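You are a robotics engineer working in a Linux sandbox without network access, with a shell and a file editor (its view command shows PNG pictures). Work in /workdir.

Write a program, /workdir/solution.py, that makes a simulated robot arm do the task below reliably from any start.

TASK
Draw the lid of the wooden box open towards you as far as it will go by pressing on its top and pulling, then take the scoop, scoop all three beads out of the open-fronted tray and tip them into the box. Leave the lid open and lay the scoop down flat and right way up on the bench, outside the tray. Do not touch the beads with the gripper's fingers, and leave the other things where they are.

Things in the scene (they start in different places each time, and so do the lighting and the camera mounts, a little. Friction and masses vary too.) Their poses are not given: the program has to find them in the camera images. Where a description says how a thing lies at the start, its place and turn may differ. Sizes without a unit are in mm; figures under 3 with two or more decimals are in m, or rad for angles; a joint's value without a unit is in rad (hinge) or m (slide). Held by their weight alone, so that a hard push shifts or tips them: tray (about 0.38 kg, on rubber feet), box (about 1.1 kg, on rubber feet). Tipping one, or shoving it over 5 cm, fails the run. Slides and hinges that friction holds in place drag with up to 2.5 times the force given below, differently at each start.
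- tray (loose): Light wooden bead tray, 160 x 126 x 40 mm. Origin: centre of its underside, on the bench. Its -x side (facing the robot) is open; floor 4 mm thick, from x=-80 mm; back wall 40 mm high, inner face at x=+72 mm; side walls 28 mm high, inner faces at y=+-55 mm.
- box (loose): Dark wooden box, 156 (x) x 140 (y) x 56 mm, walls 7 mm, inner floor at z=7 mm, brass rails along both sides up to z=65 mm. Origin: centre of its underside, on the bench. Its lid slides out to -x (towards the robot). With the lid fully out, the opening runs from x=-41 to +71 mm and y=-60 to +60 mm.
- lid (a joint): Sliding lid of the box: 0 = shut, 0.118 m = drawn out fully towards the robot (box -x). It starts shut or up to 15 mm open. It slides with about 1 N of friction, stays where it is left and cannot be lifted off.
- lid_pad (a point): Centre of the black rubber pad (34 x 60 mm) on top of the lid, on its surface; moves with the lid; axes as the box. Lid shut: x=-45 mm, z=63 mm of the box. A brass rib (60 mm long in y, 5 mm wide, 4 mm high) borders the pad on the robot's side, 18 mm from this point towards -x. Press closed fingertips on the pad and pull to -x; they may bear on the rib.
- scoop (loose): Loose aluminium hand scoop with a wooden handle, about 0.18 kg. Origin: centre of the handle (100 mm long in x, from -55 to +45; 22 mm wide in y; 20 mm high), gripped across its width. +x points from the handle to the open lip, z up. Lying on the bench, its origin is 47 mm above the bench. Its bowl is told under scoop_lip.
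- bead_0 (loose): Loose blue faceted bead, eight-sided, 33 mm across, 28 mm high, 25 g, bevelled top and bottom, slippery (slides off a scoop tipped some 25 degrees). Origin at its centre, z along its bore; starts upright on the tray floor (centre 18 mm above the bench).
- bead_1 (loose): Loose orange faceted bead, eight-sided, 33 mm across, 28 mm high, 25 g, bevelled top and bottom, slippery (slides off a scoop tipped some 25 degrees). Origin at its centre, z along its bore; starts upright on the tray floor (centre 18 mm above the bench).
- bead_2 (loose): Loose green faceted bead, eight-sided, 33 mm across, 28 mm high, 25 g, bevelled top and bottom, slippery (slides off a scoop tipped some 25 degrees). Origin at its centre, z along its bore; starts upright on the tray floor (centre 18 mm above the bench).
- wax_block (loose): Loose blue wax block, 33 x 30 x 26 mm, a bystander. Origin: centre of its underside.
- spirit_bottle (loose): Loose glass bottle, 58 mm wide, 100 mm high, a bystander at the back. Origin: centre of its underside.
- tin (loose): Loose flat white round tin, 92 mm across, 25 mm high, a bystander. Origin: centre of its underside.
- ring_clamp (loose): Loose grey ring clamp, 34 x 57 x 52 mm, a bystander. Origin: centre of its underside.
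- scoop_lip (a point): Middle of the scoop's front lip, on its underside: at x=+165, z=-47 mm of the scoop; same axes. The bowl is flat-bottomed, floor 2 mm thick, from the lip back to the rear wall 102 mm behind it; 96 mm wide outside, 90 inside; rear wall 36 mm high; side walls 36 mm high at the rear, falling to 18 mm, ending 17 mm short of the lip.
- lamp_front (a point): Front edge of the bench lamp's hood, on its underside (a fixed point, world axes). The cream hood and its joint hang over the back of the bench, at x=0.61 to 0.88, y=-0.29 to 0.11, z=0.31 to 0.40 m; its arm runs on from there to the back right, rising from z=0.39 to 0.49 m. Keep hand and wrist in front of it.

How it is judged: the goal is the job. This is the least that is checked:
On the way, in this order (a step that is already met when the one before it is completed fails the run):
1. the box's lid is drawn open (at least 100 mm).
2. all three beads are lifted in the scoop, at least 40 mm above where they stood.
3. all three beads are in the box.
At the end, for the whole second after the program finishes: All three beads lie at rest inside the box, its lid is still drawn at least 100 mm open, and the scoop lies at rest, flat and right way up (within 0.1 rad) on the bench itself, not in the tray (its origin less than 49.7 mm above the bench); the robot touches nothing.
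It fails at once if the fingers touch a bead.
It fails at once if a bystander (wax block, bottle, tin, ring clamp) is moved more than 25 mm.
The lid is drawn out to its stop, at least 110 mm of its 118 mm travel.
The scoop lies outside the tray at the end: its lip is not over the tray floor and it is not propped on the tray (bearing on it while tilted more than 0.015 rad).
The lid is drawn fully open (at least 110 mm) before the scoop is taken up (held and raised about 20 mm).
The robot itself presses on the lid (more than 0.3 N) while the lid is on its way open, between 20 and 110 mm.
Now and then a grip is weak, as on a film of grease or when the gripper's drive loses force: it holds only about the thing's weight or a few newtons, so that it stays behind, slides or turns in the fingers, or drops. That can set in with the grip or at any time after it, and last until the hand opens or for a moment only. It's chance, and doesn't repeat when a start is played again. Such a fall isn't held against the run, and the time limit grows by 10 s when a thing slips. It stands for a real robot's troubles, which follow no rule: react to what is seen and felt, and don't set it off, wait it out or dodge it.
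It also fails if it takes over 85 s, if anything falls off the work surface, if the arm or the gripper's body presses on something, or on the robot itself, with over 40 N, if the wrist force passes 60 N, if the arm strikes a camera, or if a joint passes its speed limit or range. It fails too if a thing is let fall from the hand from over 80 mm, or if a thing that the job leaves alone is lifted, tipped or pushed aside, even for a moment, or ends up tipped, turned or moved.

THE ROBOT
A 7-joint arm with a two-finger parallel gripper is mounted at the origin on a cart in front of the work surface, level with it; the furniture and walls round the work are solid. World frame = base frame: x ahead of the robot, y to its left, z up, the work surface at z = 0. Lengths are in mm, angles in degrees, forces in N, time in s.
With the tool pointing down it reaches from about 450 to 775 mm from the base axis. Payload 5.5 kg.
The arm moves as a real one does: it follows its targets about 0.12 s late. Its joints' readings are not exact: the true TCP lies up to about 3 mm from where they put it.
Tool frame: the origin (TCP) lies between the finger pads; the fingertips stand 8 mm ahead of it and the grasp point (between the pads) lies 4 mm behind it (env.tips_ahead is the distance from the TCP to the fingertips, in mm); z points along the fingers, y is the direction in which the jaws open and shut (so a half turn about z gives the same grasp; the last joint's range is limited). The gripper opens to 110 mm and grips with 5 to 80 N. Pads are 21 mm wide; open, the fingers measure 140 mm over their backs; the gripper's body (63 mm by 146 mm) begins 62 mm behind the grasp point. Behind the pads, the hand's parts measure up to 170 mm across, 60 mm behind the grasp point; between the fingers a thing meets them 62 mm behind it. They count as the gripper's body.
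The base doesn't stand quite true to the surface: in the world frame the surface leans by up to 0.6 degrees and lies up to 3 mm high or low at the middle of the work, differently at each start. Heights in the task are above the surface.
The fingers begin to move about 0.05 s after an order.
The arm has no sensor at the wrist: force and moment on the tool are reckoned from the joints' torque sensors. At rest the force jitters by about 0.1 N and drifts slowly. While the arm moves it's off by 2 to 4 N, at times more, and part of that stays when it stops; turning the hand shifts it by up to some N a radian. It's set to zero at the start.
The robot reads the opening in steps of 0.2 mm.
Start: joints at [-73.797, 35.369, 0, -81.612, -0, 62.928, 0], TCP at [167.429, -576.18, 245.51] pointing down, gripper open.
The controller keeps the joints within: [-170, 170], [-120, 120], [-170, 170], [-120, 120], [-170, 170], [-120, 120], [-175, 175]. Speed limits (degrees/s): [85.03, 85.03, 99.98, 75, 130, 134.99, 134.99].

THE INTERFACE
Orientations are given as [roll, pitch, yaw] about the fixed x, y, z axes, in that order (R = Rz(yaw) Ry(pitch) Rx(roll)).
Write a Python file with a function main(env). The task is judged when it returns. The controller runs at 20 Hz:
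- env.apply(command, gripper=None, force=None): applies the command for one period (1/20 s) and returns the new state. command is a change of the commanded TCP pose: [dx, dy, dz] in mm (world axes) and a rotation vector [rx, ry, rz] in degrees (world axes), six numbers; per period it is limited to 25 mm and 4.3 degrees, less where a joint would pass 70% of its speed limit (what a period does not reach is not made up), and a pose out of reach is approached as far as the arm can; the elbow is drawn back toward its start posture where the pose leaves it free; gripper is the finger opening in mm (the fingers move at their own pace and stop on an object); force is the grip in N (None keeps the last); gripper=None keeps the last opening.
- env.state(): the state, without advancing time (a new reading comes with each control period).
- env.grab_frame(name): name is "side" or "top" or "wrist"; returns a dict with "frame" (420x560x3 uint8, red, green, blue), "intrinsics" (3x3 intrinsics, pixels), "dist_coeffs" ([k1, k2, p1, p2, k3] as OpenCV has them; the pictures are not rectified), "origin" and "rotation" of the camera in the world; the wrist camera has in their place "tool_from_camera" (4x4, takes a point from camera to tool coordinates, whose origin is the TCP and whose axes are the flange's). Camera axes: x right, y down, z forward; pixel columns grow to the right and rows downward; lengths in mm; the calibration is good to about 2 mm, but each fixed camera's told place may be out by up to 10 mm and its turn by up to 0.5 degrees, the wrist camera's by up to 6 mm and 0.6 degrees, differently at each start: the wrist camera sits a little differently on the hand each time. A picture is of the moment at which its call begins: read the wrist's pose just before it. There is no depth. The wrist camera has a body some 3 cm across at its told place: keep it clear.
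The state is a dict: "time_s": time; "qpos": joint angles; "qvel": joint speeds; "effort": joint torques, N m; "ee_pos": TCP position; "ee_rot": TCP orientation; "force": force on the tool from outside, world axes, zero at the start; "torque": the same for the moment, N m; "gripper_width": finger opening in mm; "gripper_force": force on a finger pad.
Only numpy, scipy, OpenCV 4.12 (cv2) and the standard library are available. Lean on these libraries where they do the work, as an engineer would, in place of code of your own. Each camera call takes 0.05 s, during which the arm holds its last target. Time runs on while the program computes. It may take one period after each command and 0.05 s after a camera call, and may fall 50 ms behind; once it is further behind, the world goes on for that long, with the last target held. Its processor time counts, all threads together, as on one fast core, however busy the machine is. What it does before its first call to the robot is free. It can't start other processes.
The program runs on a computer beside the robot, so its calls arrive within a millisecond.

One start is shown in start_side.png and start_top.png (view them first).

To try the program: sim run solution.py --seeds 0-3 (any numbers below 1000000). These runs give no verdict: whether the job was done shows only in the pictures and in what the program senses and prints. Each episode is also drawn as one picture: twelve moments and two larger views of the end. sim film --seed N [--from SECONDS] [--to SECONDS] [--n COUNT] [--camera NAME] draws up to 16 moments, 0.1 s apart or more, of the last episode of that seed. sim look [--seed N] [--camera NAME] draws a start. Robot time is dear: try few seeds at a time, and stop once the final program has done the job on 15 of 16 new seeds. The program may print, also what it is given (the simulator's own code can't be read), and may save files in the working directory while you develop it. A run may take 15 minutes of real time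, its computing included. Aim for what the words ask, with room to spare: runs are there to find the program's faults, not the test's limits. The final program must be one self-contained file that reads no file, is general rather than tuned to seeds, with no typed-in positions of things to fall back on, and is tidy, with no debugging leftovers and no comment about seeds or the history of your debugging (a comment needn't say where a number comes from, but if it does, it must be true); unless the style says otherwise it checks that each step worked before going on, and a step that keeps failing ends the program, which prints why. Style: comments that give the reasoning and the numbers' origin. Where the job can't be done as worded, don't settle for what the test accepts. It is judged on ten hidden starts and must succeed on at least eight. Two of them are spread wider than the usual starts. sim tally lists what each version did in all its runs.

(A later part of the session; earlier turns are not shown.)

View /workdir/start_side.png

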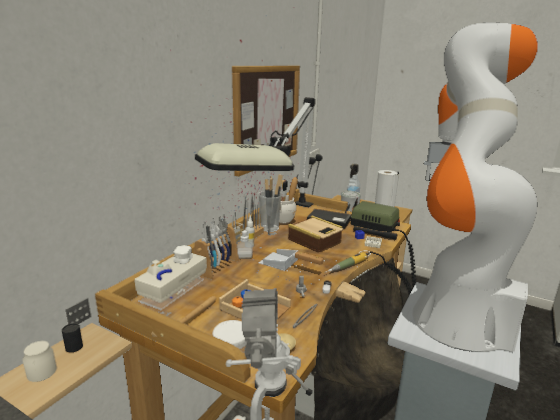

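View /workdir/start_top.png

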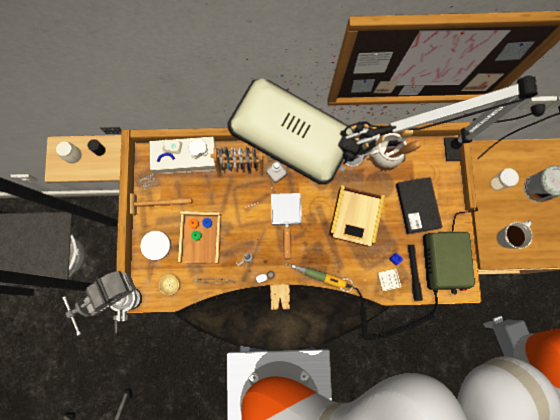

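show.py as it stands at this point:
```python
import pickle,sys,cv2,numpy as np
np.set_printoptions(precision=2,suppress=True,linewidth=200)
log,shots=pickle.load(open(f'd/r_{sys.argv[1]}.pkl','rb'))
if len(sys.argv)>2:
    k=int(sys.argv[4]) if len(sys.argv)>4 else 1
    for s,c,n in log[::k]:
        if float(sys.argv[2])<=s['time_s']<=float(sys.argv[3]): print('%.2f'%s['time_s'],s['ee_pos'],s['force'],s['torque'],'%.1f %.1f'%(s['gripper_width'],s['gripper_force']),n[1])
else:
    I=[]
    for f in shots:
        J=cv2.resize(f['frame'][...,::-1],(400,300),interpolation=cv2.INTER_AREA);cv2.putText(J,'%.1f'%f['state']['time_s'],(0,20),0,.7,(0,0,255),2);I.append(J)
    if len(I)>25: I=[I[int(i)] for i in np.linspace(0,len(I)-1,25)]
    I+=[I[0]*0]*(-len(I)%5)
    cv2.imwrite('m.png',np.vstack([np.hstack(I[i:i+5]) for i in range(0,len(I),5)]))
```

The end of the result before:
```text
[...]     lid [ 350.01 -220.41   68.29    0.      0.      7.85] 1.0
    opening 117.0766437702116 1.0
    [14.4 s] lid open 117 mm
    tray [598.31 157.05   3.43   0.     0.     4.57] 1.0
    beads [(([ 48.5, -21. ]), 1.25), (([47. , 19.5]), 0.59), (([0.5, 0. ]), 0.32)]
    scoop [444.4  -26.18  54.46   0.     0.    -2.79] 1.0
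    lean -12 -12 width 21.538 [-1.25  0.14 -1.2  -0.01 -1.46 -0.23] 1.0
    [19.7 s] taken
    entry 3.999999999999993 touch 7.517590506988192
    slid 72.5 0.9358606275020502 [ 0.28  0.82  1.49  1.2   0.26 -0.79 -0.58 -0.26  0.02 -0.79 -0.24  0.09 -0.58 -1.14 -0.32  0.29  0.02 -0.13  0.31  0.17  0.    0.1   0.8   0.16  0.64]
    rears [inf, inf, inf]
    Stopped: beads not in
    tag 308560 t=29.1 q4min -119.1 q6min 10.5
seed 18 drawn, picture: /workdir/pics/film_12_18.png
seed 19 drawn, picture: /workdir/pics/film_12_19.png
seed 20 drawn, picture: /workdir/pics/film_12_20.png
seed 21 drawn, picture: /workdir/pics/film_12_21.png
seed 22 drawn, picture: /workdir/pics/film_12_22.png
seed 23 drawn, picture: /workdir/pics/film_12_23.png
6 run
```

```bash
cd /workdir; python3 show.py 308560 21.5 26 2; python3 show.py 306020 20 22; python3 show.py 308560 4 12 4; python3 - <<'E'
import pickle,cv2,numpy as np
I=[]
for tag,ts in (('306020',(20.7,21.1,21.5,22.7)),('308560',(23,25,27,29)),('328719',(3.5,15.6,32.5,47.5)),('336974',(17.4,30.8,38.4,45))):
    log,shots=pickle.load(open(f'd/r_{tag}.pkl','rb'))
    I.append(np.hstack([min([f for f in shots if f['name']=='wrist'],key=lambda f:abs(f['state']['time_s']-t))['frame'][...,::-1] for t in ts]))
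cv2.imwrite('m.png',np.vstack(I))
E
```

View /workdir/m.png

```text
21.64 [462.61  50.47 121.13] [-4.57  3.51 -1.37] [-0.08  0.26 -0.85] 21.5 80.0 move
21.74 [459.73  64.69 121.81] [-6.42  3.84 -0.84] [-0.32  0.22 -1.2 ] 21.5 80.0 move
21.84 [456.16  83.37 122.7 ] [-4.41  4.14 -1.58] [-0.12  0.24 -0.8 ] 21.5 80.0 move
21.99 [451.24 109.17 123.57] [-5.79  6.17 -1.36] [-0.09  0.19 -1.01] 21.5 80.0 move
22.09 [448.86 121.79 122.29] [-5.4   3.42  0.15] [-0.12  0.17 -0.93] 21.5 80.0 move
22.19 [446.62 134.39 115.99] [-7.01  5.59  0.88] [-0.05  0.15 -1.16] 21.5 80.0 move
22.34 [444.66 143.13  97.8 ] [-6.05  6.8  -1.26] [-0.08  0.19 -1.  ] 21.5 80.0 move
22.44 [444.63 144.45  85.77] [-5.98  5.51 -1.1 ] [-0.2   0.16 -1.07] 21.5 80.0 move
22.54 [444.38 144.69  73.64] [-5.97  5.13 -2.66] [-0.21  0.18 -1.03] 21.5 80.0 move
22.69 [444.27 144.69  65.78] [-7.04  4.53 -1.48] [-0.22  0.16 -1.23] 21.5 80.0 move
22.79 [444.35 144.72  64.82] [-7.3   4.86 -1.89] [-0.09  0.15 -1.24] 21.5 80.0 settle
22.89 [444.37 144.73  64.62] [-6.91  4.6  -1.86] [-0.09  0.14 -1.2 ] 21.5 80.0 wait
23.04 [444.39 144.74  64.38] [-6.85  4.98 -1.53] [-0.1   0.15 -1.17] 21.5 80.0 touch
23.14 [444.39 144.74  63.98] [-6.68  5.29 -1.66] [-0.14  0.14 -1.15] 21.5 80.0 touch
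23.24 [444.39 144.74  63.42] [-6.22  4.98 -0.95] [-0.13  0.14 -1.13] 21.5 80.3 touch
23.39 [444.49 144.76  62.77] [-7.67  4.89  6.41] [-0.27  0.16 -1.16] 21.5 84.2 touch
23.49 [445.04 144.82  63.09] [-8.03  4.95  1.38] [-0.18  0.29 -1.15] 21.5 81.6 scoop_beads
23.59 [447.8  145.02  63.41] [-7.02  4.57 -1.12] [-0.08  0.2  -1.17] 21.5 80.3 scoop_beads
23.74 [452.31 145.36  63.54] [-5.61  5.27 -1.43] [-0.15  0.2  -0.97] 21.5 80.1 scoop_beads
23.84 [454.82 145.57  63.51] [-5.93  4.57 -1.31] [-0.1   0.22 -0.98] 21.5 80.2 scoop_beads
23.94 [458.13 145.84  63.48] [-6.2   3.38 -0.41] [-0.24  0.24 -1.04] 21.5 80.3 scoop_beads
24.09 [462.76 146.21  63.49] [-6.86  4.13 -0.78] [-0.16  0.21 -1.16] 21.5 80.4 scoop_beads
24.19 [465.28 146.4   63.47] [-7.04  5.56 -0.43] [-0.2   0.23 -1.13] 21.5 80.5 scoop_beads
24.29 [468.61 146.67  63.49] [-6.23  6.11 -1.43] [-0.03  0.23 -1.04] 21.5 80.5 scoop_beads
24.44 [473.24 147.03  63.49] [-6.86  5.16 -2.21] [ 0.11  0.21 -1.12] 21.5 80.6 scoop_beads
24.54 [475.74 147.26  63.43] [-6.69  4.82 -0.71] [-0.03  0.25 -1.07] 21.5 80.8 scoop_beads
24.64 [479.08 147.52  63.4 ] [-6.87  4.14 -0.21] [-0.09  0.28 -1.1 ] 21.5 81.0 scoop_beads
24.79 [483.7  147.88  63.41] [-7.33  5.36  0.56] [-0.2   0.26 -1.18] 21.5 81.1 scoop_beads
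24.89 [486.2  148.08  63.45] [-7.39  5.28  0.38] [-0.24  0.29 -1.17] 21.5 80.9 scoop_beads
24.99 [489.54 148.35  63.54] [-6.97  5.27  0.14] [-0.23  0.27 -1.12] 21.5 80.7 scoop_beads
25.14 [494.13 148.71  63.62] [-7.36  4.3  -0.77] [-0.15  0.28 -1.21] 21.5 80.5 scoop_beads
25.24 [496.65 148.9   63.63] [-6.61  4.18 -1.6 ] [ 0.01  0.32 -1.05] 21.5 80.6 scoop_beads
25.34 [499.99 149.18  63.64] [-6.8   3.78 -0.22] [-0.2   0.26 -1.1 ] 21.5 80.6 scoop_beads
25.49 [504.59 149.54  63.66] [-9.11  5.16  5.55] [-0.49  0.48 -1.22] 21.5 82.9 scoop_beads
25.59 [507.16 149.74  63.85] [-10.93   4.28  11.81] [-0.62  0.59 -1.29] 21.5 86.2 scoop_beads
25.69 [510.63 150.04  64.27] [-10.62   3.48  16.15] [-0.6   0.5  -1.29] 21.5 88.4 scoop_beads
25.84 [515.35 150.42  64.51] [-11.07   3.2   21.09] [-0.75  0.56 -1.35] 21.5 91.0 scoop_beads
25.94 [518.02 150.66  64.6 ] [-9.37  3.86 22.7 ] [-0.76  0.42 -1.14] 21.5 91.7 scoop_beads
20.02 [462.57  35.62  43.79] [-0.93  0.33 -1.29] [-0.02  0.28 -0.02] 46.0 0.0 settle
20.07 [462.59  35.62  43.5 ] [-1.22  0.25 -1.74] [ 0.01  0.34 -0.01] 46.0 0.0 settle
20.12 [462.62  35.62  43.39] [-1.26  0.49 -1.76] [-0.01  0.31 -0.  ] 46.0 0.0 wait
20.18 [462.63  35.62  43.34] [-1.24  0.5  -1.51] [-0.    0.32  0.02] 36.8 0.0 wait
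20.23 [462.64  35.61  43.33] [-2.41  0.23  1.74] [-0.17  0.3  -0.07] 21.8 80.4 wait
20.27 [462.67  35.58  43.34] [-1.49 -0.21  0.17] [-0.04  0.3  -0.  ] 21.5 80.0 wait
20.32 [462.66  35.56  43.34] [-1.58 -0.37  0.1 ] [-0.05  0.29 -0.02] 21.5 80.0 wait
20.38 [462.67  35.58  43.34] [-1.51 -0.24  0.2 ] [-0.06  0.31 -0.02] 21.5 80.0 wait
20.43 [462.66  35.6   43.34] [-1.37  0.58 -0.36] [0.07 0.3  0.03] 21.8 45.0 wait
20.48 [462.66  35.61  43.34] [-1.34  0.22 -0.51] [0.03 0.35 0.02] 22.0 20.7 wait
20.52 [462.66  35.61  43.34] [-1.36  0.37 -0.45] [0.01 0.36 0.02] 22.0 18.9 wait
20.57 [462.64  35.61  43.33] [-1.53  0.21 -0.64] [0.03 0.36 0.03] 22.0 18.7 wait
20.62 [462.65  35.61  43.34] [-1.45  0.41 -0.43] [0.02 0.36 0.02] 22.0 18.6 wait
20.68 [462.64  35.61  43.33] [-1.44  0.15 -0.47] [0.01 0.36 0.02] 22.0 18.6 wait
20.77 [462.64  35.61  43.33] [-1.31  0.5  -0.96] [0.05 0.35 0.01] 22.0 18.6 move
20.88 [462.63  35.64  43.49] [-1.34  1.06 -2.32] [0.04 0.3  0.03] 22.0 18.6 move
20.93 [462.59  35.63  43.86] [-0.67  0.99 -3.42] [-0.02  0.36  0.04] 22.0 18.6 move
20.98 [462.55  35.65  44.91] [-1.2   0.96 -3.19] [-0.02  0.33  0.01] 22.0 18.6 move
21.02 [462.57  35.65  46.87] [-1.76  0.9  -4.54] [0.01 0.41 0.02] 22.0 18.6 move
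21.07 [462.66  35.63  49.69] [-0.79 -0.3  -3.59] [ 0.01  0.39 -0.04] 22.0 18.6 move
21.12 [462.83  35.64  53.12] [-0.1   0.3  -3.36] [-0.01  0.46  0.01] 21.5 80.0 move
21.23 [463.34  35.67  59.22] [-0.6   2.   -2.16] [-0.07  0.45  0.13] 21.5 80.0 wait
21.27 [463.42  35.67  60.38] [-1.07  1.95 -3.47] [-0.05  0.48  0.12] 21.5 80.0 wait
21.32 [463.41  35.66  60.85] [-0.29  2.02 -3.89] [-0.05  0.53  0.12] 21.5 80.0 wait
21.38 [463.38  35.7   61.02] [-0.19  1.77 -3.66] [-0.03  0.52  0.11] 21.5 80.0 wait
21.48 [463.34  35.67  61.11] [-0.3   1.36 -3.84] [-0.04  0.51  0.09] 21.5 80.0 wait
21.52 [463.35  35.67  61.12] [-0.56  1.3  -3.91] [-0.03  0.5   0.09] 21.5 80.0 wait
21.57 [463.35  35.67  61.12] [-0.42  1.42 -3.71] [-0.05  0.5   0.08] 21.5 80.0 wait
21.62 [463.33  35.67  61.11] [-0.31  1.3  -3.77] [-0.04  0.5   0.09] 21.5 80.0 wait
21.73 [463.33  35.67  61.12] [-0.48  1.22 -4.05] [-0.02  0.49  0.08] 21.5 80.0 wait
21.77 [463.33  35.65  61.12] [-0.55  1.29 -3.9 ] [-0.03  0.5   0.08] 21.5 80.0 wait
21.82 [463.34  35.65  61.12] [-0.29  1.5  -4.04] [-0.03  0.52  0.08] 21.5 80.0 wait
21.88 [463.34  35.65  61.12] [-0.41  1.35 -3.98] [-0.03  0.51  0.08] 21.5 80.0 wait
21.98 [463.34  35.67  61.12] [-0.34  1.21 -4.07] [-0.01  0.53  0.07] 21.5 80.0 wait
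4.15 [ 472.74 -203.23   80.9 ] [-7.55  4.92  1.51] [-0.39 -0.16 -1.26] 0.5 0.0 settle
4.35 [ 472.74 -203.23   80.89] [-7.54  4.8   1.43] [-0.4  -0.16 -1.27] 0.5 0.0 settle
4.55 [ 472.74 -203.22   80.89] [-7.46  5.02  1.58] [-0.39 -0.18 -1.25] 0.5 0.0 wait
4.75 [ 472.74 -203.22   80.71] [-7.79  4.85  1.39] [-0.37 -0.17 -1.34] 0.5 0.0 touch
4.95 [ 472.74 -203.22   80.04] [-7.57  4.86  1.89] [-0.44 -0.16 -1.31] 0.5 0.0 touch
5.15 [ 472.74 -203.23   79.34] [-7.39  4.86  1.87] [-0.44 -0.16 -1.23] 0.5 0.0 touch
5.35 [ 472.74 -203.23   78.64] [-7.24  5.13  1.83] [-0.43 -0.16 -1.21] 0.5 0.0 touch
5.55 [ 472.74 -203.22   77.94] [-7.51  5.26  1.16] [-0.36 -0.16 -1.22] 0.5 0.0 touch
5.75 [ 472.73 -203.22   77.24] [-7.29  5.81  1.11] [-0.35 -0.16 -1.21] 0.5 0.0 touch
5.95 [ 472.75 -203.23   76.54] [-7.06  6.84  1.01] [-0.31 -0.15 -1.17] 0.5 0.0 touch
6.15 [ 472.74 -203.22   75.84] [-7.21  5.32  1.25] [-0.34 -0.16 -1.21] 0.5 0.0 touch
6.35 [ 472.78 -203.24   75.28] [-8.28  6.49 10.29] [-0.26  0.12 -1.14] 0.5 4.6 touch
6.55 [ 472.35 -203.29   75.51] [-5.23  5.25  2.16] [-0.18 -0.42 -1.08] 0.5 0.6 pull_lid
6.75 [ 470.44 -203.57   75.49] [-5.43  4.37  1.69] [-0.17 -0.42 -1.13] 0.5 0.7 pull_lid
6.95 [ 466.48 -204.15   75.43] [-4.19  3.38  1.21] [-0.1  -0.42 -0.98] 0.5 0.7 pull_lid
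7.15 [ 458.95 -205.22   75.36] [-4.29  4.16  2.94] [-0.36 -0.45 -0.95] 0.5 1.1 pull_lid
7.35 [ 450.1  -206.49   75.31] [-3.85  3.72  2.59] [-0.43 -0.45 -0.84] 0.5 1.1 pull_lid
7.55 [ 441.19 -207.74   75.26] [-4.38  2.91  2.31] [-0.45 -0.47 -1.  ] 0.5 1.1 pull_lid
7.75 [ 432.28 -208.97   75.2 ] [-4.05  3.96  3.6 ] [-0.73 -0.5  -0.97] 0.5 1.1 pull_lid
7.95 [ 423.35 -210.19   75.16] [-4.98  4.19  2.67] [-0.57 -0.47 -1.11] 0.5 1.0 pull_lid
8.15 [ 414.42 -211.41   75.12] [-4.96  3.98  2.93] [-0.52 -0.48 -1.06] 0.5 1.0 pull_lid
8.35 [ 405.52 -212.63   75.07] [-4.58  3.63  2.4 ] [-0.5  -0.47 -1.02] 0.5 1.0 pull_lid
8.55 [ 396.62 -213.86   75.02] [-3.01  3.81  2.79] [-0.58 -0.45 -0.74] 0.5 1.1 pull_lid
8.75 [ 387.7  -215.12   74.96] [-3.66  4.38  2.29] [-0.5  -0.47 -0.87] 0.5 1.2 pull_lid
8.95 [ 379.36 -216.26   74.91] [-4.46  2.62  1.87] [-0.44 -0.45 -0.96] 0.5 1.3 pull_lid
9.15 [ 374.23 -217.     74.86] [-4.92  3.02  2.63] [-0.5  -0.47 -1.06] 0.5 1.5 pull_lid
9.35 [ 371.56 -217.42   74.84] [-4.74  2.25  3.79] [-0.72 -0.5  -1.06] 0.5 1.9 pull_lid
9.55 [ 369.88 -217.66   74.82] [-4.11  2.15  4.11] [-0.8  -0.49 -1.  ] 0.5 2.0 pull_lid
9.75 [ 368.29 -217.88   74.82] [-4.85  1.76  4.31] [-0.87 -0.51 -1.12] 0.5 1.9 pull_lid
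9.95 [ 366.7  -218.08   74.82] [-4.62  1.82  3.61] [-0.79 -0.49 -1.07] 0.5 1.8 pull_lid
10.15 [ 365.11 -218.3    74.81] [-3.57  2.45  3.65] [-0.73 -0.48 -0.85] 0.5 1.8 pull_lid
10.35 [ 363.53 -218.53   74.8 ] [-2.92  1.63  3.38] [-0.73 -0.47 -0.74] 0.5 1.8 pull_lid
10.55 [ 361.97 -218.72   74.79] [-1.74  4.04  3.64] [-0.38 -0.76 -0.82] 0.5 1.7 pull_lid
10.75 [ 360.44 -218.78   74.77] [-2.49  5.48  4.  ] [-0.13 -0.86 -0.97] 0.5 1.8 pull_lid
10.95 [ 358.84 -218.99   74.76] [-1.67  5.57  2.89] [ 0.02 -0.8  -0.82] 0.5 1.8 pull_lid
11.15 [ 357.4  -219.23   74.76] [0.45 5.18 2.78] [ 0.02 -1.21 -0.83] 0.5 2.7 pull_lid
11.35 [ 355.83 -219.46   74.74] [0.24 4.94 4.  ] [-0.15 -1.26 -0.88] 0.5 2.8 pull_lid
11.55 [ 354.25 -219.67   74.74] [0.13 5.14 4.61] [-0.21 -1.25 -0.89] 0.5 2.7 pull_lid
11.75 [ 352.66 -219.88   74.73] [0.23 5.65 3.43] [-0.1  -1.23 -0.87] 0.5 2.9 pull_lid
11.95 [ 351.07 -220.09   74.73] [0.14 5.78 4.27] [-0.22 -1.24 -0.86] 0.5 2.9 pull_lid
```

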